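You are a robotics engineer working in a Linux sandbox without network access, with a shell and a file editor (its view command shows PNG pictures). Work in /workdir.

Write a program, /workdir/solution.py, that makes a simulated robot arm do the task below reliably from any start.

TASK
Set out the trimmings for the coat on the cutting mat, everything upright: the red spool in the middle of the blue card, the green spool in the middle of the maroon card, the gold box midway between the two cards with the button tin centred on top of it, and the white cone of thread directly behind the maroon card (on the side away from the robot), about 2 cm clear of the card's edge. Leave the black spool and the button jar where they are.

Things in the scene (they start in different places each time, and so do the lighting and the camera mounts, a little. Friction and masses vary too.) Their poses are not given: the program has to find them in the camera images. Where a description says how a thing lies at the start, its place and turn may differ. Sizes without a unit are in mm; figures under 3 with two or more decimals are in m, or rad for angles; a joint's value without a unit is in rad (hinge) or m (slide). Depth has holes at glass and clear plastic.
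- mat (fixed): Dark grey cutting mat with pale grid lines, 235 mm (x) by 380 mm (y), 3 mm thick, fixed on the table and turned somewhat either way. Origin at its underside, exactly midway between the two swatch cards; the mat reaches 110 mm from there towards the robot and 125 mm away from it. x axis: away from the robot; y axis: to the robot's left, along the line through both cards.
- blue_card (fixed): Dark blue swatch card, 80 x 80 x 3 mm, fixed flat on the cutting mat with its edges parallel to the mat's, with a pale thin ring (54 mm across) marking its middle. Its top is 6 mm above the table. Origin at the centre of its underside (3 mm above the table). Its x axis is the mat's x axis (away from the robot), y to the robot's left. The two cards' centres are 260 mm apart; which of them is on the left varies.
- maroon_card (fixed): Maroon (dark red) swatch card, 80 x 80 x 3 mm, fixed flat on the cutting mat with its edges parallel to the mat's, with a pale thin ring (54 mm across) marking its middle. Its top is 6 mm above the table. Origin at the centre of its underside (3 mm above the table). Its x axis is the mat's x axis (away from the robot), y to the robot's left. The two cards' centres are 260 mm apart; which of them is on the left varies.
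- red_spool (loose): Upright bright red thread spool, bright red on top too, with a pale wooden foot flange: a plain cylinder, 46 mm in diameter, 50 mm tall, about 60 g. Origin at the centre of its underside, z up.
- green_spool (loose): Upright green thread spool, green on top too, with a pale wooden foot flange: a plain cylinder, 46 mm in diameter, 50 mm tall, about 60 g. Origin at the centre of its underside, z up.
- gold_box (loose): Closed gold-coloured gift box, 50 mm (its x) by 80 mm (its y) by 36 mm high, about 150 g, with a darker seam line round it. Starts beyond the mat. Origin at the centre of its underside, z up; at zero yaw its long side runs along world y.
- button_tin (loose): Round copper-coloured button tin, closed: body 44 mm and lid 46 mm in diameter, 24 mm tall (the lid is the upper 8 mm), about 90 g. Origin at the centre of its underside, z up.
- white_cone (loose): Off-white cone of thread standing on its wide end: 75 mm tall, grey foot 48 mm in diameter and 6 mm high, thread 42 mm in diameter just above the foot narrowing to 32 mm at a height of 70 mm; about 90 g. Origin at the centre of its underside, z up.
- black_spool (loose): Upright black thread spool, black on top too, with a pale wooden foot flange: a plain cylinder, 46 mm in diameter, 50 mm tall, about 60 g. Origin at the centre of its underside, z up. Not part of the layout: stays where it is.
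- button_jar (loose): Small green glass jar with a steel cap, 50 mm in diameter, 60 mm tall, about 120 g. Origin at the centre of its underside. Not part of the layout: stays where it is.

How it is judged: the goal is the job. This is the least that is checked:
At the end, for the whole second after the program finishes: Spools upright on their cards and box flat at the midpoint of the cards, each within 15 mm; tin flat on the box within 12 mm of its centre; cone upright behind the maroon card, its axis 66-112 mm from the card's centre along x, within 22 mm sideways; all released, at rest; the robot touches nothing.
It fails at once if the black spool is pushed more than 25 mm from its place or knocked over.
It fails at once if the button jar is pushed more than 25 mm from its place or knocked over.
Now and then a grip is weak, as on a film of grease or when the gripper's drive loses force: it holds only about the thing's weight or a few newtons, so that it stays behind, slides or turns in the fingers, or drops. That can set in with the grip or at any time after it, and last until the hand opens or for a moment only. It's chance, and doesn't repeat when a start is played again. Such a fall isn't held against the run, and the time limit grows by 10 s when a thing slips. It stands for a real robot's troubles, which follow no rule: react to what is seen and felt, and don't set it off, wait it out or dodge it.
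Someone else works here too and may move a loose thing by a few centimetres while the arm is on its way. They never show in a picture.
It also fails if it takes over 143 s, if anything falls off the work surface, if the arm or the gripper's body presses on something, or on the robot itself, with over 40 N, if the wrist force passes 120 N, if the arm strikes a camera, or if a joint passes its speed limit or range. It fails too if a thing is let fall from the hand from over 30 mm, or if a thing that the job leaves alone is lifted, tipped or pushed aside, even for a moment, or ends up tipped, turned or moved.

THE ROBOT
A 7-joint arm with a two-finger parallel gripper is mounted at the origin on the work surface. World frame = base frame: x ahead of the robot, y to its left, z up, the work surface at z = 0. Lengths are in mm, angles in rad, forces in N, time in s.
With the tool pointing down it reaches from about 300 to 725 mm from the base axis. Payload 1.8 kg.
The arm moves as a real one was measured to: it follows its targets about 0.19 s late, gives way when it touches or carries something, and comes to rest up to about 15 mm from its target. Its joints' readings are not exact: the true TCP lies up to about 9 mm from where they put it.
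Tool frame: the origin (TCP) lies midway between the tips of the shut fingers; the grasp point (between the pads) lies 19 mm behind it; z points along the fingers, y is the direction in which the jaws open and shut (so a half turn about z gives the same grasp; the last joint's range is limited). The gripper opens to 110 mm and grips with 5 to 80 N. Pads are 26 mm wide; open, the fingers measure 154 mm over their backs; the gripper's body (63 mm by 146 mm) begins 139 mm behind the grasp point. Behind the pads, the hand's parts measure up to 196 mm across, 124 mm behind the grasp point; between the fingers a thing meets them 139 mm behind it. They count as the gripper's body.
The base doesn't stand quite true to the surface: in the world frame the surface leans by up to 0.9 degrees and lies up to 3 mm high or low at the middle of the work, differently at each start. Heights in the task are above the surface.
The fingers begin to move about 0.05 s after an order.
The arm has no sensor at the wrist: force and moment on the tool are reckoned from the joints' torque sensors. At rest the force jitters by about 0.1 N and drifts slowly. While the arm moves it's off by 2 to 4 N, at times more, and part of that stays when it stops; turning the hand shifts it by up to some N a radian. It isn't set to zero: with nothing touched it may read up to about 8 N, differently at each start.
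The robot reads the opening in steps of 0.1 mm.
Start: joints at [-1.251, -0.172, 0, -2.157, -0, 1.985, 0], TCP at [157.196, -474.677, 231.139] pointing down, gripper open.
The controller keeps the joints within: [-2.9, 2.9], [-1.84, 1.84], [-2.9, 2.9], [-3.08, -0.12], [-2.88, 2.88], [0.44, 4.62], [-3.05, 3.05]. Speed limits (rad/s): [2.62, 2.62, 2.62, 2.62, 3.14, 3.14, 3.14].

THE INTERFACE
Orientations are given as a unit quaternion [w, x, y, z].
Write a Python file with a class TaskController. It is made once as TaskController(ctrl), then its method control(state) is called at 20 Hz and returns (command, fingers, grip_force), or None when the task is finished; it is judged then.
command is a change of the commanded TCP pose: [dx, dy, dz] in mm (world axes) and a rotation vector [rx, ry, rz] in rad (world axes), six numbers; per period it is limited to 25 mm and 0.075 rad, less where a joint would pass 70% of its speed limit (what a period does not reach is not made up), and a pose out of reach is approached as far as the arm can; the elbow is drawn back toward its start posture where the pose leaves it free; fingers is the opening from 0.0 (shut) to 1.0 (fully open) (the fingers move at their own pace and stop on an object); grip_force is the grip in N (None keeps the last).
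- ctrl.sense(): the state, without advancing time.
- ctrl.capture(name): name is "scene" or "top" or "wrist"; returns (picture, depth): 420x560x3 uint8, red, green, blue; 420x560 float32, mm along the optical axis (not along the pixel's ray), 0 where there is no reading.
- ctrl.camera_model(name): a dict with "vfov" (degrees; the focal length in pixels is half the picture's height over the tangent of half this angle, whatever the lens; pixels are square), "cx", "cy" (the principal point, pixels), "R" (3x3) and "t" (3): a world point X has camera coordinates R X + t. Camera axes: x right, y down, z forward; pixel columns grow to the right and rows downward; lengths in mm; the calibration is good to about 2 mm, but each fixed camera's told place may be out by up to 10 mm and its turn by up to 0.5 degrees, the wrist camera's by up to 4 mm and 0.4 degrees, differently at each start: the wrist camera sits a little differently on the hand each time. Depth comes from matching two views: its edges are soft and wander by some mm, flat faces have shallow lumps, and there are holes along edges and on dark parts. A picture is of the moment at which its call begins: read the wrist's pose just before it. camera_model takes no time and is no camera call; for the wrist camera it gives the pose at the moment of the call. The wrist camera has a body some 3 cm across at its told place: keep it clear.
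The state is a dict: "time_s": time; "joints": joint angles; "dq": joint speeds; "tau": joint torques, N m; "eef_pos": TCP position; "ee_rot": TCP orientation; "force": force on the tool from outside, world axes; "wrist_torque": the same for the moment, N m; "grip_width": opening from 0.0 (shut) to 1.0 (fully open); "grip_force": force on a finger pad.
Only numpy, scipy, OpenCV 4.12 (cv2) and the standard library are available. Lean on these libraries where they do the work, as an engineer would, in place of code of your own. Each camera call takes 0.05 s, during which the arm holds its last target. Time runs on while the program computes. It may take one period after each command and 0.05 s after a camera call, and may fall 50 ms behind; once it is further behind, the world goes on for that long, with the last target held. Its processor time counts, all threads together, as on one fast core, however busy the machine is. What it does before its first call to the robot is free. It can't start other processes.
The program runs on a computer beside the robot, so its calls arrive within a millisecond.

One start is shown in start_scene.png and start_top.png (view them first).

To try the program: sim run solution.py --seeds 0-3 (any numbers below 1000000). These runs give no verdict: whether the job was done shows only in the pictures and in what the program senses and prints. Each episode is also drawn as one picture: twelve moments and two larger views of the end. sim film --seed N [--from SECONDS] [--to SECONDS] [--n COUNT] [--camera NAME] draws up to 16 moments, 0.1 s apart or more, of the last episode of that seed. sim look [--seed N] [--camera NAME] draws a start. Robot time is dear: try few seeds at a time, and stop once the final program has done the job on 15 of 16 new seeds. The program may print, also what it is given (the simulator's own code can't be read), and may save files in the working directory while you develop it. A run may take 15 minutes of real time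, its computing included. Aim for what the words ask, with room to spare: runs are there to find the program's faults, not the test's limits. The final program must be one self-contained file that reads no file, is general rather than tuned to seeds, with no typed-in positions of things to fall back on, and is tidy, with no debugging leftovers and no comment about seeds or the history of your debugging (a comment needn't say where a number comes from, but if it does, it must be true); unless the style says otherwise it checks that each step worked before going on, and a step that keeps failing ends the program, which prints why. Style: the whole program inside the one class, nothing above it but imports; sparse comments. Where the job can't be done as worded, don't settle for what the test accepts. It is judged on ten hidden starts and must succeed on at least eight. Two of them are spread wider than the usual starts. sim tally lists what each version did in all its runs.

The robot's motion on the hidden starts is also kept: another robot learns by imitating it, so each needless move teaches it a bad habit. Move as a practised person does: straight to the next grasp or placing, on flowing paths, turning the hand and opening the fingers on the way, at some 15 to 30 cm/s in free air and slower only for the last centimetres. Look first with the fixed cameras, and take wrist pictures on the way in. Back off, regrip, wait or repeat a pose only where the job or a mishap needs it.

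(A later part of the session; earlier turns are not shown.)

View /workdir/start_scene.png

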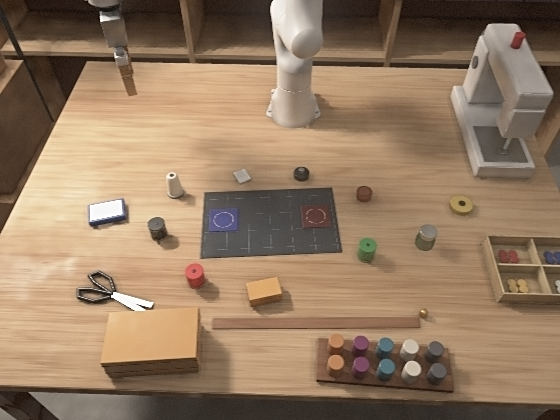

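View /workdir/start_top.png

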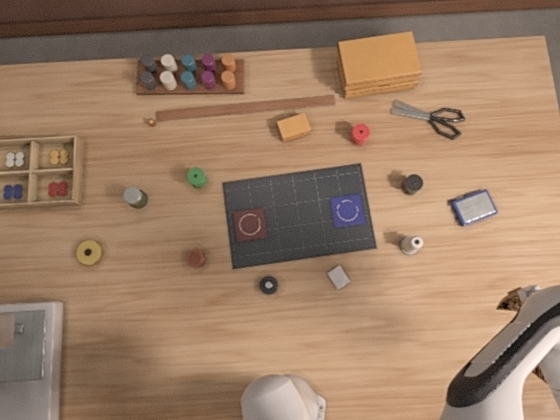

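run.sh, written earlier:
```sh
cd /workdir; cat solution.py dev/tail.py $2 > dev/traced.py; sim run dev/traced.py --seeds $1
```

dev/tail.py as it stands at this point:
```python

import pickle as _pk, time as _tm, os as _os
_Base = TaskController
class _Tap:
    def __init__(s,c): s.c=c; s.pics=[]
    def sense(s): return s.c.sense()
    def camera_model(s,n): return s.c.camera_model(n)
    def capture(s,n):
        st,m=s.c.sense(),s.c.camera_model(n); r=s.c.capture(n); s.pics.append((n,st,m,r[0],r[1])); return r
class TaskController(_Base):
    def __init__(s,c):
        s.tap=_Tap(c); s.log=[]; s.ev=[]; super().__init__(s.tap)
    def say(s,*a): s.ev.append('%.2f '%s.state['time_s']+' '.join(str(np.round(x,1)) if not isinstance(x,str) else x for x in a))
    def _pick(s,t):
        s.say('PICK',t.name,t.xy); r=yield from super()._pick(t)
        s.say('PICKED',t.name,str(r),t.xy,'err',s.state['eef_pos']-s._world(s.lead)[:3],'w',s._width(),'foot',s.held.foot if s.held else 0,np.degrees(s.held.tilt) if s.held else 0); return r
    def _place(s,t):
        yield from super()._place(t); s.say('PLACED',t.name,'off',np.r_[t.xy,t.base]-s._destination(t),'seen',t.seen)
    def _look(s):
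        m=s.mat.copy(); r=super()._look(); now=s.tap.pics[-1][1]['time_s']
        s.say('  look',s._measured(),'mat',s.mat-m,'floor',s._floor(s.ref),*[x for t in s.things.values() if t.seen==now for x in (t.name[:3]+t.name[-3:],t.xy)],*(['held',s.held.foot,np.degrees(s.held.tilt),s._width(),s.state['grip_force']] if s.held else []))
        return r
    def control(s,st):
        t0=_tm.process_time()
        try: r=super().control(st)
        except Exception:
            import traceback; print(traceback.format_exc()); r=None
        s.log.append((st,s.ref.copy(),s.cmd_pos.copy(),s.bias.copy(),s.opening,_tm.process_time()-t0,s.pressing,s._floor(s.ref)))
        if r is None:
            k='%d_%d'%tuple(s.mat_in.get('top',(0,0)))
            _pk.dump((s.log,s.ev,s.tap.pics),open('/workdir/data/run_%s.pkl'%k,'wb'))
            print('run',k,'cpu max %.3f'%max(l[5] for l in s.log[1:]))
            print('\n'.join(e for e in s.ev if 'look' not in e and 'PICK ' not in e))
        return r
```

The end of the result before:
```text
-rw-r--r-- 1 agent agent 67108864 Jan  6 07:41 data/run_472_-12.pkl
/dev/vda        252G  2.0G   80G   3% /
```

```bash
cd /workdir; rm data/run_*; python3 - <<'E'
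s=open('dev/tail.py').read()
s=s.replace("_pk.dump((s.log,s.ev,s.tap.pics),open('/workdir/data/run_%s.pkl'%k,'wb'))","""_pk.dump((s.log,s.ev),open('/workdir/data/run_%s.pkl'%k,'wb'))
            for i in range(0,len(s.tap.pics),30): _pk.dump(s.tap.pics[i:i+30],open('/workdir/data/pic_%s_%03d.pkl'%(k,i),'wb'))""")
open('dev/tail.py','w').write(s)
E
sh dev/run.sh 0-2
```

```text
seed 0: ran (34.28 s, 0.12 s of it while the program computed)
  peaks (forces smoothed over 0.04 s; joint_speed as a share of its limit): {'wrist_N': 10.61, 'joint_speed': 0.5}
  printed:
    Done: everything is in its place.
    run 472_-12 cpu max 0.097
    4.88 PICKED gold_box True [688.4   3.5] err [ 1.2 -1.8 -0.8] w 47.9 foot [-5.1  0.   8.4] 0.0
    7.12 PLACED gold_box off [-5.3 -1.   0. ] seen 7.1
    10.28 PICKED green_spool True [ 523.8 -301.4] err [ 2.6  0.4 -1.6] w 43.4 foot [-2.6  0.  12. ] -2.0
    13.18 PLACED green_spool off [-5.4 -1.7  0. ] seen 13.2
    16.68 PICKED white_cone True [539.1 305.1] err [ 2.9 -2.7 -1.1] w 33.5 foot [-5.4  0.  28.4] 0.0
    18.73 PLACED white_cone off [-1.9  1.6  0. ] seen 18.7
    22.12 PICKED red_spool True [375.7 403.5] err [ 3.4  1.6 -1.5] w 43.4 foot [-2.4  0.  12.3] 0.0
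    25.62 PLACED red_spool off [ 4.5 -2.4  0. ] seen 25.6
    28.82 PICKED button_tin True [ 583.6 -392. ] err [ 2.2  0.8 -1.7] w 42.2 foot [-0.3  0.   2.9] 2.0
    31.82 PLACED button_tin off [-5.5 -2.2  0. ] seen 31.8
seed 1: ran (38.88 s, 0.12 s of it while the program computed)
  peaks (forces smoothed over 0.04 s; joint_speed as a share of its limit): {'wrist_N': 9.21, 'joint_speed': 0.46}
  printed:
    Done: everything is in its place.
    run 447_134 cpu max 0.085
    4.53 PICKED gold_box True [653.6 -97.6] err [ 1.4 -2.1 -2.5] w 47.9 foot [-2.5  0.   6.4] 0.0
    6.97 PLACED gold_box off [-3.9 -2.4  0. ] seen 7.0
    11.03 PICKED red_spool True [ 621.3 -360.9] err [1.9 0.8 0.1] w 43.5 foot [-3.3  0.  13.9] 0.0
    14.22 PLACED red_spool off [-0.  -1.1  0. ] seen 14.2
    15.43 PICKED gold_box False [459.6 114.1] err [  1.4 -20.8   4.9] w 80.0 foot 0 0
    18.98 PICKED white_cone True [ 481.3 -393.2] err [ 3.6  0.6 -1.2] w 33.6 foot [-4.   0.  28.6] 0.0
    22.82 PLACED white_cone off [ 0.6 -5.9  0. ] seen 22.8
    25.27 PICKED button_tin True [598.5 375.1] err [ 4.4  1.2 -1.8] w 42.2 foot [0.1 0.  3.8] 0.0
    27.98 PLACED button_tin off [-2.7 -1.9  0. ] seen 28.0
    32.23 PICKED green_spool True [ 409.1 -432.9] err [ 2.2  0.8 -0.7] w 43.6 foot [-2.6  0.  13.1] 0.0
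    36.33 PLACED green_spool off [ 4.  -0.9  0. ] seen 36.3
seed 2: ran (41.37 s, 0.12 s of it while the program computed)
  peaks (forces smoothed over 0.04 s; joint_speed as a share of its limit): {'wrist_N': 9.74, 'joint_speed': 0.46}; upsets: ['red_spool was moved 19 mm at 21.0 s']
  printed:
    Done: everything is in its place.
    run 441_-48 cpu max 0.080
    4.87 PICKED gold_box True [669.8 -22.9] err [ 2.2 -1.4 -0.8] w 48.0 foot [-4.7  0.   8.3] 0.0
    7.17 PLACED gold_box off [-5.3 -0.6  0. ] seen 7.2
    10.82 PICKED button_tin True [ 532.4 -449.1] err [ 3.2  1.5 -1.1] w 42.2 foot [1.  0.  3.3] -2.0
    13.87 PLACED button_tin off [-1.1 -1.2  0. ] seen 13.9
    16.92 PICKED green_spool True [ 580.7 -258.4] err [ 0.9 -1.4 -0.8] w 42.9 foot [-4.1  0.  13.1] 0.0
    19.92 PLACED green_spool off [-5.1 -4.9  0. ] seen 19.9
    23.02 PICKED red_spool True [366.6 314. ] err [ 3.4  2.6 -0.9] w 43.0 foot [ 0.6  0.  12.4] 0.0
    26.32 PLACED red_spool off [ 5.  -3.5  0. ] seen 26.3
    29.37 PICKED white_cone True [ 391.3 -422.8] err [ 4.3  0.6 -0.9] w 32.3 foot [-3.4  0.  28.7] -2.0
    32.77 PLACED white_cone off [-3.8 -8.3  0. ] seen 32.8
    34.77 PICKED white_cone True [536.7  57. ] err [ 0.4  0.3 -1.7] w 32.5 foot [-2.1  0.  27.7] 0.0
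    35.77 PLACED white_cone off [ 2.  -1.5  0. ] seen 35.8
    37.57 PICKED red_spool False [ 428.  -188.6] err [ 2.6 11.  16.6] w 76.0 foot 0 0
    39.07 PICKED green_spool False [451.4  70.7] err [-7.5 -6.  20.5] w 76.0 foot 0 0
seed 0 drawn, picture: /workdir/pics/film_17_0.png
seed 1 drawn, picture: /workdir/pics/film_17_1.png
seed 2 drawn, picture: /workdir/pics/film_17_2.png
3 run
```

```bash
cd /workdir; cat > dev/l.py <<'E'
import pickle,sys,numpy as np
from scipy.spatial.transform import Rotation as Ro
np.set_printoptions(precision=1,suppress=True,linewidth=200)
L,ev=pickle.load(open('data/run_%s.pkl'%sys.argv[1],'rb'));a,b=map(float,sys.argv[2:4]);k=int(sys.argv[4]) if len(sys.argv)>4 else 2
o=[(float(e.split()[0]),e) for e in ev]
T=np.array([l[0]['time_s'] for l in L]);Rf=np.array([l[1] for l in L])
for l in (L[::k] if k else []):
    s=l[0];t=s['time_s'];ex=np.array([np.interp(t-.22,T,c) for c in Rf.T])
    r=np.degrees((Ro.from_quat(np.roll(s['ee_rot'],-1))*Ro.from_euler('ZYX',[ex[3],ex[4],np.pi]).inv()).as_rotvec())
    o.append((t,'%.2f      p%s y%.0f e%s b%s r%s F%s w%.0f g%.0f %s'%(t,s['eef_pos']-[0,0,l[7]],np.degrees(l[1][3]),s['eef_pos']-ex[:3],l[3][:3],r,s['force'],s['grip_width']*110,s['grip_force'],'P'*int(l[6]))))
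for t,e in sorted(o,key=lambda x:x[0]):
    if a<=t<=b: print(e)
E
python3 dev/l.py 472_-12 2 14
```

```bash
cd /workdir; python3 dev/l.py 441_-48 18 42 0;  python3 dev/l.py 447_134 11 16 0
```

```text
2.08      p[ 426.6 -217.4  143.6] y-66 e[-13.5  -1.7   1.5] b[ 6.5  1.7 -3.3] r[-0.2 -0.4 -0.4] F[-0.9  1.9 -4.9] w80 g0 
2.12   look [ 436.6 -208.4  140. ] mat [ -4.4 -10.7] floor 6.6 greool [ 522.8 -301.9] butjar [ 406. -293.]
2.23      p[ 457.  -191.5  135.8] y-65 e[-4.5  4.4  1.1] b[ 7.8  0.6 -3.5] r[ 0.3 -0.6 -0.4] F[-0.5  2.2 -4.7] w80 g0 
2.33      p[ 476.3 -175.5  131.4] y-65 e[-9.5 -1.8  3.9] b[ 8.8 -0.4 -4. ] r[ 0.3 -0.5 -0.4] F[ 0.4  1.5 -4.8] w80 g0 
2.42   look [ 494.9 -160.2  125.6] mat [2.1 0.8] floor 7.2 greool [ 525.1 -301.3] butjar [ 408. -292.]
2.42      p[ 494.9 -160.2  125.5] y-65 e[-5.9 -0.2  3.3] b[ 9.8 -0.8 -4.6] r[ 0.2 -0.4 -0.3] F[-0.   2.  -3.9] w80 g0 
2.58      p[ 523.6 -135.4  116.6] y-64 e[-3.5  1.   2.4] b[10.7 -1.  -5.3] r[ 0.1 -0.2 -0.2] F[ 0.9  2.1 -3.7] w80 g0 
2.67      p[ 542.  -119.4  110.4] y-64 e[-10.7  -5.5   4.1] b[11.7 -1.1 -5.8] r[ 0.1 -0.1 -0.2] F[-0.2  3.1 -4.5] w80 g0 
2.73   look [ 551.7 -111.2  106.7] mat [ 1.3 -0.2] floor 8.2 golbox [6.863e+02 1.000e-01] greool [ 527.1 -300. ]
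2.83      p[573.  -93.7 100.4] y-64 e[-1.6  1.   1.8] b[12.3 -1.3 -6.3] r[ 0.1 -0.3 -0. ] F[ 0.3  1.8 -3.1] w80 g0 
2.92      p[593.8 -76.2  94.2] y-64 e[-5.6 -3.   3.2] b[12.3 -1.8 -6.7] r[ 0.3 -0.7 -0.1] F[ 0.5  2.7 -5.1] w80 g0 
3.02   look [615.1 -59.9  87.9] mat [0.9 0.6] floor 9.0 golbox [690.3   0.8]
3.02      p[615.1 -59.9  87.4] y-65 e[0.4 0.1 1.6] b[11.8 -2.2 -6.9] r[ 0.4 -1.1 -0.1] F[ 0.8  2.  -5.4] w80 g0 
3.17      p[643.4 -36.1  78.3] y-67 e[ 2.8  1.8 -0.3] b[11.  -2.8 -6.8] r[ 0.6 -1.   0. ] F[ 0.4  3.  -4. ] w80 g0 
3.27      p[658.6 -22.4  73. ] y-69 e[-3.8 -2.5 -0.3] b[10.4 -3.3 -6.5] r[ 0.6 -0.6  0.6] F[-0.1  3.3 -3.5] w80 g0 
3.33   look [665.6 -16.6  70.8] mat [0. 0.] floor 9.7 golbox [687.5   2.8]
3.42      p[678.7  -7.   66.6] y-70 e[ 1.9  1.7 -2.9] b[ 9.9 -3.9 -5.8] r[ 0.6 -0.2  0.1] F[ 0.6  2.3 -5. ] w80 g0 
3.52      p[689.2  -0.4  61.9] y-68 e[2.7 1.3 0.2] b[ 8.7 -4.7 -5.4] r[ 0.5 -0.2  0.8] F[ 1.1  4.2 -3.7] w80 g0 
3.62   look [694.1   2.4  53.8] mat [0. 0.] floor 9.7 golbox [688.4   3.5]
3.62      p[694.1   2.4  53.9] y-65 e[ 4.8  1.9 -0.2] b[ 7.4 -5.2 -5.2] r[ 0.4 -0.   0.7] F[ 1.9  1.9 -4.3] w80 g0 
3.77      p[689.3   1.4  35.7] y-65 e[ 0.5 -0.4 -0.6] b[ 7.1 -5.3 -5. ] r[-0.1  1.2 -1.2] F[ 1.   2.  -4.2] w80 g0 
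3.88      p[689.4   1.   24.7] y-64 e[ 1.5 -1.7  2.6] b[ 6.9 -4.9 -4.7] r[-0.1  1.4 -2.6] F[ 0.4  2.8 -4.4] w80 g0 
3.98      p[691.7   0.8  15.5] y-64 e[ 4.  -2.1 -1.6] b[ 6.1 -4.4 -4.2] r[-0.   1.  -1.9] F[ 0.7  3.1 -4.5] w80 g0 
4.08      p[693.    0.6   8.7] y-64 e[ 4.9 -2.6 -3.2] b[ 4.9 -3.8 -3.3] r[-0.1  0.6 -1.1] F[ 0.5  3.9 -4.5] w80 g0 
4.17      p[692.7   0.7   5.2] y-64 e[ 4.4 -2.8 -4.4] b[ 3.7 -3.1 -2.2] r[-0.3  0.5 -0.5] F[ 1.   3.7 -4.4] w80 g0 
4.28      p[693.1   0.9   4. ] y-64 e[ 4.7 -2.6 -5. ] b[ 2.6 -2.5 -0.9] r[-0.5  0.4 -0.1] F[ 1.6  3.2 -4.2] w80 g0 
4.38      p[693.8   0.9   4.1] y-64 e[ 5.4 -2.6 -4.9] b[ 1.3 -1.8  0.3] r[-0.7  0.2  0.2] F[ 0.7  2.9 -5.4] w80 g0 
4.47      p[693.9   1.1   4.9] y-64 e[ 5.5 -2.4 -4.1] b[-0.1 -1.2  1.4] r[-0.8  0.1  0.2] F[ 1.   3.  -5.4] w80 g0 
4.58      p[693.1   1.4   6.3] y-64 e[ 4.7 -2.1 -2.7] b[-1.3 -0.7  2.2] r[-0.6  0.1  0.2] F[ 1.   2.7 -5.5] w80 g0 
4.67      p[691.9   1.6   7.7] y-64 e[ 3.5 -1.9 -1.3] b[-2.3 -0.2  2.6] r[-0.5  0.   0.2] F[ 0.2  3.2 -5.5] w71 g0 
4.78      p[690.8   1.6   8.6] y-64 e[ 2.4 -1.9 -0.4] b[-2.9  0.3  2.7] r[-0.4  0.   0.1] F[ 0.9  2.3 -6.2] w48 g30 
4.88      p[689.6   1.7   8.2] y-64 e[ 1.2 -1.8 -0.7] b[-3.2  0.7  2.9] r[-0.3  0.   0.1] F[ 1.2  2.5 -6.2] w48 g30 
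4.88   look [689.6   1.7   8.2] mat [0. 0.] floor 9.7 held [-5.1  0.   8.4] 0.0 47.9 30.0
4.88 PICKED gold_box True [688.4   3.5] err [ 1.2 -1.8 -0.8] w 47.9 foot [-5.1  0.   8.4] 0.0
5.03      p[688.9   2.    8.3] y-65 e[ 0.5 -1.5 -0.7] b[-3.4  1.1  3.1] r[-0.2  0.   0.1] F[ 0.8  2.7 -6.1] w48 g30 
5.12      p[688.5   2.5   8.6] y-66 e[ 0.1 -1.  -2. ] b[-3.5  1.4  3.5] r[-0.2  0.1  0.1] F[ 0.7  2.4 -6.9] w48 g30 
5.17   look [688.5   2.9   8.9] mat [0. 0.] floor 9.7 held [-4.9  0.   8.4] 0.0 47.9 30.0
5.28      p[688.2   3.5  13. ] y-70 e[ 1.5  0.2 -5.1] b[-4.   1.4  4.8] r[ 0.  -0.1 -0. ] F[ 0.7  2.4 -7.2] w48 g30 
5.38      p[685.1   3.2  20.4] y-74 e[ 11.7   1.8 -10. ] b[-5.8  1.1  6.5] r[ 0.2 -0.3  1.6] F[ 2.7  4.  -6.4] w48 g30 
5.47   look [673.    1.   27.8] mat [0. 0.] floor 8.6 held [-4.9  0.   8.4] 0.0 47.9 30.0
5.47      p[673.    1.   29.2] y-81 e[14.1  1.6 -7.3] b[-9.2  0.7  7.9] r[ 0.3 -0.1  1.6] F[ 3.4  3.5 -6.4] w48 g30 
5.62      p[640.8  -5.3  40.3] y-85 e[16.2  0.3 -1. ] b[-13.2   0.6   8.3] r[0.2 0.2 1.8] F[ 3.6  3.1 -7. ] w48 g30 
5.72      p[613.9  -9.5  44.4] y-90 e[24.   1.   1.5] b[-17.1   0.6   7.9] r[0.1 0.3 3.3] F[ 5.4  2.5 -3.9] w48 g30 
5.78   look [598.9 -11.7  43. ] mat [0.6 2.5] floor 7.9 held [-5.   0.   8.3] 0.0 47.9 30.0
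5.88      p[566.5 -15.9  42.9] y-95 e[ 6.1 -1.3  0.8] b[-19.1   0.9   7.6] r[-0.1  0.5  1. ] F[ 3.9  2.  -6.6] w48 g30 
5.97      p[535.3 -19.9  40.3] y-97 e[ 6.3 -0.8  0.4] b[-19.2   1.3   7.6] r[-0.1  0.7  2.2] F[ 3.6  2.7 -4.8] w48 g30 
6.08      p[508.4 -23.2  36.6] y-98 e[-3.  -1.6 -0.8] b[-17.7   1.9   7.8] r[-0.1  0.8  1.3] F[ 3.7  2.9 -7.2] w48 g30 
6.08   look [508.4 -23.2  36. ] mat [-1.   1.1] floor 7.8 held [-4.9  0.   8.3] 0.0 47.9 30.0
6.22      p[477.6 -26.1  33. ] y-98 e[-10.1  -2.   -0.9] b[-15.1   2.4   8. ] r[-0.2  0.6  0.3] F[ 3.4 -0.  -6.9] w48 g30 
6.33      p[465.8 -26.4  31.2] y-98 e[-9.6 -1.8  2.8] b[-11.9   2.9   7.8] r[-0.2  0.4 -0.1] F[ 3.7  2.5 -5.5] w48 g30 
6.38   look [462.7 -26.1  29.7] mat [-1.1  0.6] floor 8.1 held [-5.   0.   8.3] 0.0 47.9 30.0
6.47      p[460.7 -24.9  26.5] y-98 e[-11.6  -0.7   4.7] b[-8.8  3.2  6.8] r[-0.2 -0.2 -0.5] F[ 4.4  1.9 -4.9] w48 g30 
6.58      p[460.5 -23.7  24.1] y-98 e[-11.2  -0.1   7.7] b[-5.9  3.2  5.3] r[-0.1 -0.3 -0.5] F[ 3.9  1.8 -4.9] w48 g30 
6.67   look [461.5 -23.1  21.5] mat [-0.6  0.5] floor 8.1 held [-5.   0.   8.3] 0.0 47.9 30.0
6.67      p[461.5 -23.1  21.3] y-98 e[-10.1   0.4   7.6] b[-3.4  3.1  3.5] r[-0.1 -0.5 -0.5] F[ 3.7  2.6 -4.6] w48 g30 
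6.83      p[462.2 -22.8  14.4] y-98 e[-9.1  0.6  5. ] b[-1.1  2.9  3.5] r[-0.  -0.5 -0.6] F[ 3.6  2.2 -5.6] w48 g30 P
6.92      p[462.7 -22.7  10.6] y-98 e[-8.3  0.5  5.3] b[1.1 2.8 3.5] r[ 0.  -0.4 -0.8] F[-1.4  2.9  6.6] w48 g30 P
7.03      p[465.3 -22.6  11.1] y-98 e[-5.4  0.4  7.5] b[2.6 2.7 3.5] r[ 0.  -0.5 -0.9] F[ 2.7  1.3 -5.7] w57 g0 P
7.12   look [468.8 -22.3  12.4] mat [-0.   0.1] floor 8.0 golbox [465.3 -18.5]
7.12 PLACED gold_box off [-5.3 -1.   0. ] seen 7.1
7.12 PICK green_spool [ 525.9 -294.6]
7.12      p[468.8 -22.3  12.4] y-98 e[-1.6  0.6  5.7] b[3.1 2.5 2.9] r[ 0.  -0.7 -0.9] F[ 2.8  2.5 -3.9] w77 g0 
7.28      p[473.  -21.9  14.2] y-98 e[2.6 1.  4.4] b[2.5 2.3 1.8] r[ 0.  -1.  -0.8] F[ 4.7  2.3 -5.3] w80 g0 
7.38      p[473.6 -21.8  14.1] y-98 e[3.2 1.1 2.7] b[1.8 2.  1. ] r[ 0.  -1.1 -0.8] F[ 4.3  1.6 -5.6] w80 g0 
7.42   look [473.6 -21.9  14.2] mat [ 0.1 -0.2] floor 8.0 golbox [465.8 -18.4]
7.53      p[473.  -22.2  16. ] y-97 e[ 2.6  0.7 -3.6] b[1.1 1.8 1.8] r[ 0.  -0.6 -0.6] F[ 5.1  2.1 -6. ] w80 g0 
7.62      p[473.6 -23.   22.4] y-94 e[  3.    0.9 -16. ] b[0.3 1.6 4.3] r[ 0.  -0.1 -0.6] F[ 4.9  2.9 -8. ] w80 g0 
7.72   look [475.2 -26.2  36.1] mat [ 0.2 -0.6] floor 8.2 golbox [466.2 -19.4]
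7.72      p[475.2 -26.2  35.7] y-88 e[  4.    0.6 -15. ] b[-0.6  1.1  7.3] r[-0.1  0.2 -0.2] F[ 4.2  3.5 -7.9] w80 g0 
7.88      p[480.9 -42.5  63.3] y-83 e[ 5.8  3.6 -3. ] b[-1.9  0.   8.4] r[-0.2 -0.1 -0.2] F[ 4.   3.8 -4. ] w80 g0 
7.97      p[484.6 -62.3  77.8] y-78 e[ 3.1 15.   3.1] b[-3.2 -1.7  7.4] r[-0.2 -0.6 -2.4] F[ 3.4  3.8 -3.6] w77 g0 
8.03   look [486.  -75.3  83.8] mat [-0.4 -1.3] floor 8.2 golbox [466.4 -21.7]
8.12      p[ 487.3 -105.    89. ] y-70 e[-0.2  1.3 10. ] b[-3.4 -2.4  5. ] r[-0.3 -1.  -0.7] F[ 2.3  3.6 -3.7] w76 g0 
8.22      p[ 488.1 -134.    90.7] y-65 e[-6.2  5.2 10.3] b[-2.5 -1.9  2.3] r[-0.3 -1.  -2.7] F[ 0.4  3.2 -3.2] w76 g0 
8.32   look [ 490.6 -160.3   91.3] mat [-0.5 -0.7] floor 7.8 golbox [465.2 -26. ] greool [ 525.7 -299.8] butjar [ 408.1 -290.6]
8.32      p[ 490.6 -160.3   90.6] y-58 e[-7.8 -0.6  8.9] b[-0.8 -1.2  0.1] r[-0.5 -0.7 -1.5] F[ 0.8  1.4 -2.9] w76 g0 
8.47      p[ 499.2 -195.9   86.7] y-54 e[-6.4 -0.7  4.8] b[ 0.9 -0.9 -1.3] r[-0.5 -0.3 -0.6] F[ 1.4  2.9 -4.9] w76 g0 
8.57      p[ 506.  -218.2   84.3] y-51 e[-6.4 10.8  2.3] b[ 2.2 -1.2 -2. ] r[-0.5 -0.1 -2.2] F[-0.4  3.4 -5.4] w76 g0 
8.62   look [ 509.4 -229.6   85.1] mat [-1.3 -0.9] floor 7.3 greool [ 524.4 -300.9] buttin [ 586.8 -390. ] butjar [ 407.8 -292.6]
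8.72      p[ 515.6 -252.9   83.7] y-50 e[-1.9  2.   0.8] b[ 2.7 -1.6 -2.3] r[-0.4  0.1 -0.3] F[-0.1  3.1 -4.3] w76 g0 
8.82      p[ 520.1 -274.2   82.9] y-50 e[-1.6  3.9  0.4] b[ 2.9 -1.4 -2.4] r[-0.3  0.2 -0.5] F[-0.9  3.5 -4.9] w76 g0 
8.93      p[ 523.1 -290.8   82. ] y-50 e[-0.4 -1.5 -0.1] b[ 2.9 -0.4 -2.5] r[-0.3  0.2  0.1] F[-0.5  2.4 -3.4] w76 g0 
8.93   look [ 523.1 -290.8   82.1] mat [-0.9 -1.1] floor 6.7 greool [ 523.6 -301.6] buttin [ 586.5 -393. ]
9.07      p[ 523.9 -303.4   73.3] y-50 e[-0.6 -4.3  1. ] b[ 2.9  0.9 -2.9] r[-0.1  0.5  0.6] F[-1.5  0.9 -3.3] w76 g0 
9.18      p[ 521.2 -303.1   63. ] y-50 e[-3.1 -2.1  7.9] b[ 3.5  1.8 -3.7] r[0.3 1.2 0.7] F[-1.1  2.9 -2.4] w76 g0 
9.22   look [ 521.1 -302.    57.1] mat [-0.1 -0.9] floor 6.5 greool [ 523.8 -301.4] buttin [ 586.6 -392.5]
9.32      p[ 524.  -300.5   43.5] y-50 e[-0.1  0.7  3.5] b[ 3.8  1.7 -4.6] r[0.5 1.3 0.8] F[-0.5  3.4 -3.5] w76 g0 
9.43      p[ 526.  -299.6   29.9] y-50 e[2.2 1.8 3.3] b[ 3.4  1.3 -4.8] r[0.5 1.1 0.8] F[-2.2  2.2 -4.6] w76 g0 
9.53      p[ 526.4 -300.1   18.7] y-50 e[ 2.7  1.5 -1.8] b[ 2.7  0.9 -4.2] r[0.4 1.  0.7] F[-0.   2.5 -4.9] w76 g0 
9.62      p[ 525.3 -301.3   11.7] y-50 e[ 1.6  0.2 -4.7] b[ 2.2  0.8 -3. ] r[0.3 0.9 0.6] F[-0.8  2.8 -4.4] w76 g0 
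9.72      p[ 524.2 -302.5    9.4] y-50 e[ 0.4 -1.1 -5. ] b[ 2.1  0.9 -1.6] r[0.3 0.7 0.4] F[-1.1  1.4 -4.2] w76 g0 
9.82      p[ 524.7 -303.7    9.5] y-50 e[ 0.9 -2.3 -4.5] b[ 1.9  1.4 -0.4] r[0.3 0.5 0.3] F[-0.7  1.6 -3.6] w76 g0 
9.93      p[ 525.8 -304.    10. ] y-50 e[ 2.  -2.6 -4. ] b[1.5 2.1 0.6] r[0.2 0.3 0.3] F[-0.9  1.6 -2.8] w76 g0 
10.03      p[ 526.9 -303.4   11. ] y-50 e[ 3.1 -2.  -3. ] b[0.8 2.6 1.5] r[0.2 0.2 0.3] F[-2.2  1.4 -4.3] w76 g0 
10.12      p[ 527.3 -302.4   11.9] y-50 e[ 3.5 -1.  -2.1] b[-0.1  3.   2. ] r[0.3 0.1 0.4] F[-0.9  3.  -3.8] w50 g0 
10.22      p[ 526.9 -301.4   12.4] y-50 e[ 3.1 -0.  -1.6] b[-0.9  3.   2.4] r[0.3 0.  0.4] F[-0.7  1.8 -5.2] w43 g30 
10.28   look [ 526.4 -301.    12.4] mat [0. 0.] floor 6.4 buttin [ 586.8 -391.3] held [-2.6  0.  12. ] -2.0 43.4 30.0
10.28 PICKED green_spool True [ 523.8 -301.4] err [ 2.6  0.4 -1.6] w 43.4 foot [-2.6  0.  12. ] -2.0
10.38      p[ 525.3 -300.5   12.2] y-50 e[ 1.5  0.9 -1.9] b[-1.4  2.8  2.9] r[ 0.4 -0.   0.3] F[-0.5  2.  -4.1] w43 g30 
10.47      p[ 524.7 -300.4   12.4] y-50 e[ 0.9  1.  -2.2] b[-1.6  2.6  3.4] r[ 0.4 -0.1  0.3] F[-0.2  2.6 -5.3] w43 g30 
10.57   look [ 525.2 -300.7   14. ] mat [0. 0.] floor 6.5 buttin [ 586.9 -391.4] held [-2.7  0.  11.9] -2.0 43.4 30.0
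10.57      p[ 525.2 -300.7   14. ] y-50 e[ 1.4  0.7 -2.5] b[-2.1  2.4  4.3] r[ 0.4 -0.2  0.3] F[-1.   2.7 -5.9] w43 g30 
10.72      p[ 529.9 -302.4   24.1] y-50 e[ 6.1 -1.3 -5.9] b[-3.3  2.8  5.8] r[ 0.  -1.   0.2] F[-1.3  2.5 -5.6] w43 g30 
10.82      p[ 531.8 -299.8   36. ] y-50 e[  8.6  -5.4 -12.6] b[-5.4  3.8  7.7] r[ 0.1 -1.4  0.1] F[-1.2  1.  -5.7] w43 g30 
10.88   look [ 531.9 -296.    42.5] mat [0. 0.] floor 6.3 buttin [ 586.7 -391.8] held [-2.5  0.  12. ] -2.0 43.4 30.0
10.97      p[ 531.2 -281.8   56.2] y-50 e[ 9.7 -5.8 -1.8] b[-7.8  5.5  8.3] r[ 0.4 -1.3 -0.2] F[-0.2  0.5 -5.6] w43 g30 
11.07      p[ 530.4 -259.5   65.4] y-50 e[ 11.7 -15.1   3.2] b[-10.5   7.4   7.5] r[ 0.4 -1.2 -0.1] F[-1.8  0.3 -5.6] w43 g30 
11.18      p[ 526.8 -229.5   68.1] y-50 e[10.  -5.6  4.7] b[-12.8   8.1   6.4] r[ 0.6 -0.8 -0. ] F[-0.7  0.9 -4.4] w43 g30 
11.18   look [ 526.8 -229.5   67.5] mat [-0.6  1.9] floor 6.5 buttin [ 586.8 -390.3] butjar [ 408.  -291.6] held [-2.6  0.  12. ] -2.0 43.4 30.0
11.32      p[ 516.7 -178.9   67.4] y-50 e[3.2 8.9 1. ] b[-13.9   6.3   6. ] r[0.9 0.4 0.3] F[-1.6  2.3 -7. ] w43 g30 
11.43      p[ 509.7 -150.8   67.7] y-50 e[-0.7  2.1 -1.7] b[-13.8   3.6   6.1] r[0.9 1.  0.3] F[-0.1  2.3 -6.7] w43 g30 
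11.47   look [ 506.7 -138.7   67. ] mat [ 2.3 -0.2] floor 7.2 golbox [463.2 -24.8] butjar [ 409.3 -290. ] held [-2.5  0.  11.9] -2.0 43.4 30.0
11.57      p[ 502.7 -116.1   70.1] y-50 e[-5.   7.2 -0.9] b[-12.6   1.6   6.4] r[0.6 1.2 0.1] F[-0.   2.6 -5.6] w43 g30 
11.68      p[500.1 -94.4  73.5] y-50 e[-4.5 -4.7  0.2] b[-11.3   0.5   6.3] r[0.4 0.9 0. ] F[-0.9  0.5 -5.9] w43 g30 
11.78      p[498.4 -70.9  75.2] y-50 e[-4.3 -1.9  1.9] b[-10.2   0.3   5.8] r[ 0.3  0.7 -0. ] F[-0.4  2.  -5.6] w43 g30 
11.78   look [498.4 -70.9  74.8] mat [0.9 1.5] floor 7.6 held [-2.4  0.  12. ] -2.0 43.4 30.0
11.93      p[495.7 -30.6  76.5] y-50 e[-3.9  2.1  2.5] b[-9.2 -0.2  5.2] r[0.1 0.4 0. ] F[-0.3  2.9 -4.8] w43 g30 
12.03      p[493.2  -4.3  76.2] y-50 e[-3.7 -6.6  1.9] b[-8.1 -0.8  4.6] r[-0.   0.4  0.1] F[-1.1  0.8 -6. ] w43 g30 
12.07   look [492.    8.6  74.7] mat [1.4 1.3] floor 8.3 golbox [470.1 -20.9] held [-2.5  0.  12. ] -2.0 43.4 30.0
12.18      p[490.1  34.3  73.9] y-50 e[-4.7  2.9  0.9] b[-6.9 -1.6  4.2] r[-0.1  0.3  0. ] F[-1.3  2.9 -7.3] w43 g30 
12.28      p[488.   56.6  72.7] y-50 e[-4.8 -3.3  4.6] b[-5.7 -2.4  3.5] r[-0.1  0.1  0.1] F[-2.5  4.  -4.8] w43 g30 
12.38      p[486.4  73.8  69. ] y-50 e[-5.6 -0.8  7.3] b[-4.2 -2.9  1.8] r[-0.3 -0.2  0. ] F[-1.6  2.6 -3.1] w43 g30 
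12.38   look [486.4  73.8  69. ] mat [0.9 1.5] floor 9.0 golbox [469.1 -17.4] held [-2.6  0.  12. ] -2.0 43.4 30.0
12.53      p[485.   92.1  58.1] y-50 e[-6.3 -1.2  8.7] b[-2.7 -2.9 -0.3] r[-0.4 -0.5 -0.1] F[-0.9  3.  -4.8] w43 g30 
12.62      p[484.7  99.8  48.1] y-50 e[-6.6 -4.8  9.3] b[-1.  -2.6 -2.1] r[-0.4 -0.4 -0.1] F[-1.4  3.1 -5.4] w43 g30 
12.68   look [484.7 102.6  42.4] mat [0.9 0.3] floor 9.4 golbox [469.2 -15.7] held [-2.4  0.  11.9] -2.0 43.4 30.0
12.78      p[484.5 106.5  31.3] y-50 e[-7.1 -2.   0.6] b[ 0.8 -2.1 -2.5] r[-0.2 -0.1 -0.1] F[ 0.3  4.4 -5.3] w43 g30 
12.88      p[484.3 108.1  22.8] y-50 e[-7.7 -1.5 -1.7] b[ 2.6 -1.8 -2.3] r[-0.1  0.2 -0.1] F[-1.1  2.1 -4.9] w43 g30 P
12.97      p[485.6 108.2  18. ] y-50 e[-6.6 -1.6 -3.5] b[ 4.4 -1.5 -2.3] r[-0.1  0.3 -0.1] F[-3.8  0.5  7. ] w43 g30 P
13.07      p[489.4 108.   18.3] y-50 e[-2.9 -1.8 -0.4] b[ 5.3 -1.  -2.3] r[-0.1  0.  -0.2] F[-0.2  2.8 -3.5] w52 g0 P
13.18      p[491.8 108.1  18. ] y-50 e[-0.6 -1.7  0.9] b[ 5.5 -0.6 -2.3] r[-0.1 -0.1 -0.2] F[-1.4  2.9 -4. ] w73 g0 
13.18   look [491.8 108.1  18. ] mat [0.1 0.4] floor 9.2 golbox [469.1 -15.1] greool [486.  110.7]
13.18 PLACED green_spool off [-5.4 -1.7  0. ] seen 13.2
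13.18 PICK white_cone [538.2 299. ]
13.32      p[492.5 108.8  17. ] y-50 e[ 0.2 -1.1 -0.3] b[ 5.5 -0.3 -2.3] r[-0.1 -0.1 -0.1] F[-2.3  1.6 -4.2] w76 g0 
13.43      p[492.8 109.2  17. ] y-50 e[ 0.4 -0.6 -1.8] b[ 5.4 -0.1 -1.9] r[-0.1 -0.1 -0. ] F[-2.9  2.3 -4.4] w76 g0 
13.47   look [493.4 109.5  17.4] mat [0.  0.2] floor 9.3 golbox [469.3 -15.2] greool [486.4 110.6]
13.57      p[497.3 110.4  20.5] y-49 e[ 4.9  0.5 -6.4] b[ 4.5 -0.2 -0.3] r[-0.1 -0.6  0. ] F[-1.7  1.7 -5.6] w76 g0 
13.68      p[501.  110.5  28. ] y-47 e[  8.6   0.6 -18.1] b[ 2.5 -0.3  2.8] r[-0.2 -0.9 -0. ] F[-1.2  2.3 -7.2] w76 g0 
13.78      p[501.6 109.3  42.5] y-41 e[  9.1  -1.2 -16.9] b[0.3 0.1 6.2] r[-0.6 -0.6 -0.2] F[-0.7  2.9 -5.9] w76 g0 
13.78   look [501.6 109.3  42.5] mat [ 0.6 -0.4] floor 9.4 golbox [469.5 -15.5] greool [486.9 110.2]
13.93      p[502.9 113.8  72.4] y-35 e[ 8.7 -3.5 -4.4] b[-1.8  1.1  7.6] r[-0.9 -0.7 -0.6] F[-2.   0.8 -4.9] w76 g0
```

```text
18.12   look [581.8 -94.8  46. ] mat [1.  0.8] floor 2.5 golbox [440.8 -59.6] buttin [436.2 -60.8] held [-3.9  0.  13. ] 0.0 42.9 30.0
18.42   look [554.3 -34.3  45.5] mat [0.7 1.1] floor 2.7 golbox [440.3 -55.4] buttin [437.2 -56.5] held [-2.2  0.  13. ] -2.0 42.9 30.0
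18.72   look [506.7  29.7  45. ] mat [0. 0.] floor 3.1 golbox [439.5 -53.6] buttin [437.5 -54.7] held [-3.9  0.  13. ] 0.0 42.9 30.0
19.02   look [460.7  61.9  40.3] mat [0. 0.] floor 3.4 golbox [438.5 -52.2] buttin [437.  -53.7] held [-3.7  0.  13. ] 0.0 42.9 30.0
19.32   look [447.6  67.3  32.4] mat [0. 0.] floor 3.5 golbox [438.  -51.4] buttin [437.1 -52.9] held [-3.8  0.  13. ] 0.0 42.9 30.0
19.92   look [453.1  70.7  19.4] mat [0.8 1.7] floor 3.5 golbox [438.  -50.5] greool [450.1  73. ] buttin [437.  -52.3]
19.92 PLACED green_spool off [-5.1 -4.9  0. ] seen 19.9
19.92 PICK red_spool [349.4 321.7]
20.22   look [457.   72.9  21.3] mat [0.4 0.5] floor 3.6 golbox [438.5 -49.9] greool [450.5  72.8] buttin [437.  -52.3]
20.52   look [458.8  74.1  44.3] mat [ 0.4 -0.4] floor 3.4 golbox [438.5 -51.4] greool [450.7  71.7] buttin [437.4 -53.4]
20.82   look [449.  113.8  87.7] mat [-0.1 -0.2] floor 3.4 golbox [438.6 -50.3] greool [450.6  71.6] buttin [437.4 -52.4]
21.12   look [402.4 195.1  80.7] mat [0.4 1. ] floor 4.4 redool [366.7 311.7] greool [451.2  73.7]
21.42   look [370.1 252.9  80. ] mat [0.4 2. ] floor 5.2 redool [366.6 313.1] greool [450.7  78. ]
21.72   look [357.8 306.4  82.4] mat [0. 0.] floor 5.8 redool [366.6 314. ]
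23.02   look [370.  316.6  13. ] mat [0. 0.] floor 5.8 butjar [499.1 359.1] held [ 0.6  0.  12.4] 0.0 43.0 30.0
23.02 PICKED red_spool True [366.6 314. ] err [ 3.4  2.6 -0.9] w 43.0 foot [ 0.6  0.  12.4] 0.0
23.32   look [370.  316.3  13.9] mat [0. 0.] floor 5.8 butjar [499.1 359.2] held [ 0.5  0.  12.4] 0.0 43.0 30.0
23.62   look [377.8 294.3  36.4] mat [0. 0.] floor 5.3 held [ 0.5  0.  12.4] 0.0 43.0 30.0
23.92   look [387.7 212.4  69.6] mat [ 0.1 -1.2] floor 4.6 greool [451.   74.8] held [ 0.6  0.  12.4] 0.0 43.0 30.0
24.22   look [387.1 138.8  90.2] mat [ 0.1 -2. ] floor 4.0 golbox [437.  -49.5] greool [450.8  72.2] held [ 0.6  0.  12.4] 0.0 43.0 30.0
24.52   look [395.3  65.   97.4] mat [ 0.1 -2.8] floor 3.4 golbox [437.2 -53.7] greool [451.1  67.1] buttin [436.2 -55.1] held [ 0.5  0.  12.4] 0.0 43.0 30.0
24.82   look [401.1 -14.4  98.5] mat [-0.9  0.7] floor 2.8 golbox [436.9 -56. ] greool [446.6  69.4] buttin [435.7 -57.2] held [ 0.7  0.  12.4] 0.0 43.0 30.0
25.12   look [409.1 -86.7 105.6] mat [-1.4 -1.7] floor 2.1 greool [447.5  63.6] held [ 0.4  0.  12.4] 0.0 43.0 30.0
25.42   look [ 413.3 -151.2   77.1] mat [-0.7 -0.5] floor 1.3 buttin [433.5 -59.2] held [ 0.6  0.  12.4] 0.0 43.0 30.0
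25.72   look [ 419.  -182.8   36.7] mat [-0.3  0.4] floor 0.8 golbox [433.3 -60.2] held [ 0.6  0.  12.4] 0.0 43.0 30.0
26.32   look [ 427.1 -185.8   17.5] mat [-0.4  1.3] floor 0.7 redool [ 427.3 -186.6]
26.32 PLACED red_spool off [ 5.  -3.5  0. ] seen 26.3
26.32 PICK white_cone [ 395.4 -417.1]
26.62   look [ 424.8 -185.5   16.1] mat [-0.1  0.5] floor 0.7 redool [ 427.4 -186.7]
26.92   look [ 429.2 -184.8   41.5] mat [-0.1 -0.4] floor 0.9 golbox [434.3 -60.5] redool [ 427.3 -187.6]
27.22   look [ 424.1 -222.4   93.4] mat [-1.2 -2.6] floor 0.9 golbox [433.7 -63.1] redool [ 426.2 -189.9]
27.52   look [ 399.7 -308.5  101.9] mat [-2.7 -2.1] floor 0.2 redool [ 424.4 -191.4] whione [ 392.9 -419.2]
27.82   look [ 395.4 -378.9  104.3] mat [0. 0.] floor -0.4 whione [ 391.9 -421.5]
28.12   look [ 391.  -422.5   98.8] mat [0. 0.] floor -1.2 whione [ 391.3 -422.8]
29.37   look [ 395.6 -422.2   31.2] mat [0. 0.] floor -1.2 held [-3.4  0.  28.7] -2.0 32.3 29.9
29.37 PICKED white_cone True [ 391.3 -422.8] err [ 4.3  0.6 -0.9] w 32.3 foot [-3.4  0.  28.7] -2.0
29.67   look [ 393.3 -422.5   32.2] mat [0. 0.] floor -1.0 held [-5.6  0.  28.6] 0.0 32.3 29.9
29.97   look [ 397.8 -422.    60.3] mat [0. 0.] floor -1.2 held [-5.3  0.  28.6] 0.0 32.3 29.9
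30.27   look [ 433.6 -377.5   88.8] mat [0. 0.] floor -1.0 held [-5.8  0.  28.7] 0.0 32.3 29.9
30.57   look [ 475.6 -298.8   76.9] mat [0. 0.] floor 0.1 redool [ 427.4 -192.8] held [-5.6  0.  28.6] 0.0 32.3 29.9
30.87   look [ 503.3 -235.4   71. ] mat [0. 0.] floor 0.7 held [-5.4  0.  28.7] 0.0 32.3 29.9
31.17   look [ 530.6 -161.8   65.8] mat [0. 0.] floor 1.5 golbox [440.4 -60. ] redool [ 429.4 -191.2] held [-5.7  0.  28.7] 0.0 32.3 29.9
31.47   look [542.7 -84.3  60. ] mat [4.9 3.3] floor 2.3 redool [ 431.1 -186.4] held [-5.3  0.  28.7] 0.0 32.3 29.9
31.77   look [542.6  -9.   59.2] mat [0. 0.] floor 3.1 golbox [442.9 -56.6] greool [455.   67.5] buttin [438.5 -58.3] held [-5.5  0.  28.6] 0.0 32.3 29.9
32.07   look [537.2  47.3  54.4] mat [0. 0.] floor 4.0 golbox [442.7 -53.2] buttin [439.  -54.3] held [-5.6  0.  28.7] 0.0 32.3 29.9
32.37   look [536.9  59.2  45.8] mat [0. 0.] floor 4.2 golbox [442.7 -52.6] buttin [439.3 -53.7] held [-5.3  0.  28.6] 0.0 32.3 29.9
32.77   look [539.3  56.9  33.6] mat [2.8 3.2] floor 4.1 golbox [442.5 -52.2] greool [454.7  74.3] whione [536.6  58.7] buttin [440. -53.]
32.77 PLACED white_cone off [-3.8 -8.3  0. ] seen 32.8
32.77 PICK white_cone [536.6  58.7]
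33.27   look [547.9  57.3  46.7] mat [0.6 0.9] floor 4.3 golbox [443.1 -52.5] greool [454.   74.9] whione [537.1  58.4] buttin [440.3 -53.7]
33.57   look [548.   57.3  96.6] mat [ 0.1 -1.1] floor 4.0 golbox [442. -54.] greool [454.2  73.2] whione [536.8  56.9] buttin [439.3 -55.4]
33.87   look [532.8  56.7  83. ] mat [ 0.3 -0.6] floor 4.1 golbox [441.9 -53.9] greool [454.3  72.2] whione [536.7  57. ] buttin [439.  -55.1]
34.77   look [537.1  57.2  33.3] mat [0. 0.] floor 4.0 golbox [442.6 -52.1] buttin [439.8 -53.1] held [-2.1  0.  27.7] 0.0 32.5 29.9
34.77 PICKED white_cone True [536.7  57. ] err [ 0.4  0.3 -1.7] w 32.5 foot [-2.1  0.  27.7] 0.0
35.12   look [540.7  56.8  39.3] mat [0. 0.] floor 4.1 golbox [442.7 -52.1] buttin [440. -53.] held [-2.8  0.  33.9] 0.0 31.8 26.4
35.42   look [545.7  63.9  45.9] mat [0. 0.] floor 4.2 golbox [442.6 -52.2] buttin [440.3 -52.7] held [-5.2  0.  39.4] 2.0 30.5 29.9
35.77   look [542.4  64.   43.7] mat [-0.1  1.2] floor 4.3 golbox [442.8 -52.2] greool [454.3  74.2] whione [543.3  65.9] buttin [440.4 -52.9]
35.77 PLACED white_cone off [ 2.  -1.5  0. ] seen 35.8
35.77 PICK red_spool [ 434.9 -182.8]
36.07   look [543.2  63.4  46.7] mat [0.  0.4] floor 4.2 golbox [442.7 -52.6] greool [454.4  75.2] whione [543.4  65.5] buttin [439.5 -53.4]
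36.37   look [546.3  62.3  71.3] mat [ 0.1 -0.7] floor 4.2 golbox [442.4 -53.3] greool [454.3  73.8] whione [543.7  64.8] buttin [438.9 -54.8]
36.67   look [534.4  18.2 108.3] mat [-1.  -2.9] floor 3.6 golbox [442.  -57.3] greool [452.4  68.5] whione [542.1  61.8] buttin [438.8 -57.6]
36.97   look [484.3 -65.7  99.1] mat [-1.1 -1.2] floor 2.6 golbox [440.2 -56.6] redool [ 430.3 -187.3] greool [448.3  66.5] buttin [437.8 -57.8]
37.27   look [ 454.6 -125.9   94.1] mat [-0.6 -1. ] floor 1.9 golbox [436.9 -58.9] redool [ 429.2 -188.7] buttin [436.  -59.4]
37.57   look [ 432.9 -176.1   90.9] mat [-1.3  0.2] floor 1.0 redool [ 428.  -188.6]
37.57 PICKED red_spool False [ 428.  -188.6] err [ 2.6 11.  16.6] w 76.0 foot 0 0
37.57 PICK green_spool [446.4  65.7]
37.87   look [ 424.1 -182.    77.2] mat [-0.2  0.7] floor 0.8 redool [ 428.3 -188.4]
38.17   look [ 438.2 -143.    79.3] mat [0.7 1. ] floor 0.8 redool [ 429.1 -187.6] buttin [433.1 -60.1]
38.47   look [445.8 -56.1  84. ] mat [0.7 1.4] floor 1.9 golbox [438.6 -55.8] redool [ 430.1 -185.9] whione [540.2  61.8] buttin [436.9 -57. ]
38.77   look [443.1  15.4  85. ] mat [0.3 0.4] floor 2.8 golbox [439.2 -54.1] greool [448.9  68.2] whione [540.8  63.9] buttin [437.5 -55.8]
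39.07   look [440.5  62.4  84.3] mat [0.5 0.4] floor 3.5 golbox [439.2 -52.9] greool [451.4  70.7] whione [540.9  65.2] buttin [437.9 -54.4]
39.07 PICKED green_spool False [451.4  70.7] err [-7.5 -6.  20.5] w 76.0 foot 0 0
39.37   look [437.5  68.   67.4] mat [0.4 0.4] floor 3.5 golbox [439.8 -52.4] greool [451.3  71.3] whione [541.3  65.8] buttin [438.1 -53.6]
39.67   look [454.1  68.2  95. ] mat [ 0.3 -0.8] floor 3.5 golbox [440.2 -53.7] greool [451.8  70.4] whione [541.6  64.8] buttin [438.6 -54.7]
11.03   look [ 623.1 -360.1   14.2] mat [0. 0.] floor 5.0 held [-3.3  0.  13.9] 0.0 43.5 29.9
11.03 PICKED red_spool True [ 621.3 -360.9] err [1.9 0.8 0.1] w 43.5 foot [-3.3  0.  13.9] 0.0
11.32   look [ 622.5 -359.9   15. ] mat [0. 0.] floor 5.1 held [-3.4  0.  14. ] 0.0 43.5 29.9
11.62   look [ 628.2 -357.7   41.8] mat [0. 0.] floor 4.5 held [-3.5  0.  13.9] 0.0 43.5 29.9
11.93   look [ 603.1 -295.8   59.6] mat [0. 0.] floor 4.0 whione [ 487.9 -390.5] held [-3.4  0.  13.9] 0.0 43.5 29.9
12.22   look [ 566.8 -210.7   47.4] mat [0. 0.] floor 4.2 held [-3.4  0.  13.9] 0.0 43.5 29.9
12.53   look [ 530.2 -144.9   47.6] mat [0. 0.] floor 4.1 held [-3.2  0.  13.9] 0.0 43.5 29.9
12.82   look [501.7 -71.6  46.4] mat [0. 0.] floor 4.3 held [-3.5  0.  13.9] 0.0 43.5 29.9
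13.12   look [478.1 -21.8  40.3] mat [1.8 2.4] floor 4.8 held [-3.6  0.  13.9] 0.0 43.5 29.9
13.43   look [473.5 -16.4  32.5] mat [0.4 1.3] floor 4.9 held [-3.2  0.  13.8] 0.0 43.5 29.9
14.22   look [485.1 -12.4  20. ] mat [0.  0.5] floor 4.8 redool [480.7 -11.2]
14.22 PLACED red_spool off [-0.  -1.1  0. ] seen 14.2
14.22 PICK gold_box [459.8 110.5]
14.53   look [486.3 -13.   20.9] mat [0.1 0.3] floor 4.8 redool [480.8 -11.2]
14.82   look [488.  -14.4  45.6] mat [ 0.2 -0.7] floor 4.7 redool [481.3 -12.2]
15.12   look [488.1   6.1  88.6] mat [-0.2 -0.6] floor 4.4 golbox [458.3 111.8] redool [481.8 -13.5]
15.43   look [467.8  54.3  79.4] mat [0.3 0.4] floor 4.7 golbox [459.6 114.1] redool [481.7 -12.3]
15.43 PICKED gold_box False [459.6 114.1] err [  1.4 -20.8   4.9] w 80.0 foot 0 0
15.43 PICK white_cone [ 490.5 -386.9]
15.72   look [460.5  76.4  75.1] mat [ 0.2 -0.2] floor 5.4 golbox [459.5 114.2] redool [481.9 -11.8]
```

```bash
cd /workdir; cat > dev/fit.py <<'E'
import pickle,glob,numpy as np
from scipy.spatial.transform import Rotation as Ro
from scipy.optimize import least_squares
np.set_printoptions(precision=3,suppress=True,linewidth=200)
DH=[(0,.333,0),(0,0,-1),(0,.316,1),(.0825,0,1),(-.0825,.384,-1),(0,0,1),(.088,0,1)]
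def jac(q,p):
    R=np.eye(3);o=np.zeros(3);J=[]
    for (a,d,al),t in zip(DH,q):
        o=o+R[:,0]*a;R=R@Ro.from_euler('XZ',[al*np.pi/2,t]).as_matrix();o=o+R[:,2]*d
        J.append(np.r_[np.cross(R[:,2],p-o),R[:,2]])
    return np.array(J).T,o,R
runs=[]
L,_=pickle.load(open('dev/idn.pkl','rb'));L=L[:500]
runs.append(([l[0] for l in L],np.array([l[1] for l in L]),Ro.from_quat([l[2] for l in L]),np.ones(len(L),bool),np.array([l[0]['time_s'] for l in L])))
for f in glob.glob('data/run_*.pkl'):
    L,_=pickle.load(open(f,'rb'));L=L[1:-1]
    R=Ro.from_rotvec([l[3][3:] for l in L])*Ro.from_euler('ZYX',[[l[1][3],l[1][4],np.pi] for l in L])
    ok=np.convolve([l[6] for l in L],np.ones(9),'same')==0
    t=np.array([l[0]['time_s'] for l in L]);ts=np.r_[t[1:]-.05,t[-1]]
    runs.append(([l[0] for l in L],np.array([l[2] for l in L]),R,ok,ts))
s=runs[0][0][0];J,o,R=jac(s['joints'],s['eef_pos']/1e3);print(R.T@(s['eef_pos']/1e3-o))
data=[]
for S,C,R,ok,ts in runs:
    t=np.array([s['time_s'] for s in S]);P=np.array([s['eef_pos'] for s in S]);Q=np.array([s['joints'] for s in S]);dq=np.array([s['dq'] for s in S])
    dq2=np.gradient(Q,t,axis=0)
    Js=np.array([jac(q,p/1e3)[0] for q,p in zip(Q,P)])
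    data.append((t,ts,P,C,Js,dq2,np.gradient(dq2,t,axis=0),ok))
pickle.dump(data,open('dev/fitdata.pkl','wb'))
for name,Kq,Kx in (('hyb',[40,30,50,25,35,25,10],[750]*3+[15]*3),('hyb400',[40,30,50,25,35,25,10],[400]*3+[15]*3),('joint',[200,200,200,200,50,50,20],[0]*6),('cart',[1]*7,[750]*3+[30]*3)):
  for d in (0.05,0.1,0.15):
    A=[];b=[]
    for t,ts,P,C,Js,dq,ddq,ok in data:
        Cd=np.array([np.interp(t-d,ts,c) for c in C.T]).T
        K=np.diag(Kq)+Js.transpose(0,2,1)@np.diag(Kx)@Js;Cm=(Js@np.linalg.inv(K))[:,:3]*1e3
        v=(Js@dq[...,None])[:,:3]*1e3;a=(Js@ddq[...,None])[:,:3]*1e3
        X=np.concatenate([Cm*np.tanh(dq/.02)[:,None],Cm*dq[:,None],Cm*ddq[:,None],Cm,v,a],2)
        A.append(X[ok].reshape(-1,X.shape[2]));b.append((Cd-P)[ok].ravel())
    A=np.vstack(A);b=np.concatenate(b);c=np.linalg.solve(A.T@A+np.eye(A.shape[1])*10,A.T@b)
    r=np.linalg.lstsq(A[:,-2:],b,rcond=None)[0]
    print(name,d,'rms',(b-A@c).reshape(-1,3).std(0),'lag only',(b-A[:,-2:]@r).reshape(-1,3).std(0))
    if d==.1: print(c[:28].reshape(4,7),c[28:])
E
python3 dev/fit.py
```

```text
[ 0.    -0.     0.348]
hyb 0.05 rms [3.382 3.213 2.741] lag only [7.379 4.861 4.729]
hyb 0.1 rms [2.867 2.549 2.012] lag only [6.821 4.309 4.193]
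[[ 2.009  1.858  1.508  1.425  4.982  1.914  0.05 ]
 [ 5.228  6.344 -0.324 10.127 -2.46   0.666  2.238]
 [ 0.232  0.851 -3.671  0.014 -5.503 -0.35  -0.082]
 [ 0.533 -0.416 -0.688 -1.129  0.928 -0.403 -1.132]] [0.096 0.015]
hyb 0.15 rms [2.712 2.721 2.001] lag only [6.528 4.433 4.138]
hyb400 0.05 rms [3.319 3.183 2.744] lag only [7.379 4.861 4.729]
hyb400 0.1 rms [2.834 2.527 2.017] lag only [6.821 4.309 4.193]
[[ 1.157  1.253  1.071  0.843  3.208  1.269 -0.01 ]
 [ 6.12   5.129  0.933  7.309 -3.084  1.046  1.215]
 [ 0.294  0.561 -2.088  0.079 -3.455 -0.194 -0.074]
 [ 0.639 -0.403 -0.365 -0.758  0.633 -0.148 -1.132]] [0.087 0.015]
hyb400 0.15 rms [2.697 2.701 2.005] lag only [6.528 4.433 4.138]
joint 0.05 rms [4.548 4.025 4.438] lag only [7.379 4.861 4.729]
joint 0.1 rms [3.734 3.106 3.423] lag only [6.821 4.309 4.193]
[[ 0.149  0.457  0.151  0.68   1.071  0.363 -0.   ]
 [-5.549  7.548 -9.174  7.032 -3.022  3.594 -0.   ]
 [-0.131  0.767 -0.741  0.351 -0.966 -0.021  0.   ]
 [ 0.475 -0.591 -0.48   0.355 -0.132 -0.714 -0.   ]] [0.158 0.014]
joint 0.15 rms [3.328 3.028 3.047] lag only [6.528 4.433 4.138]
cart 0.05 rms [3.714 3.828 2.795] lag only [7.379 4.861 4.729]
cart 0.1 rms [3.228 3.204 2.095] lag only [6.821 4.309 4.193]
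[[ 1.141  0.897  0.617  0.205  0.957 -0.126 -0.324]
 [-3.327  4.882  2.926  0.617 -1.617  2.2    1.678]
 [ 0.238  0.298 -2.524  0.083 -1.567  0.563  0.225]
 [ 0.275 -1.361  2.911  0.499 -2.058  0.759 -1.5  ]] [0.11  0.013]
cart 0.15 rms [3.094 3.31  2.079] lag only [6.528 4.433 4.138]
```

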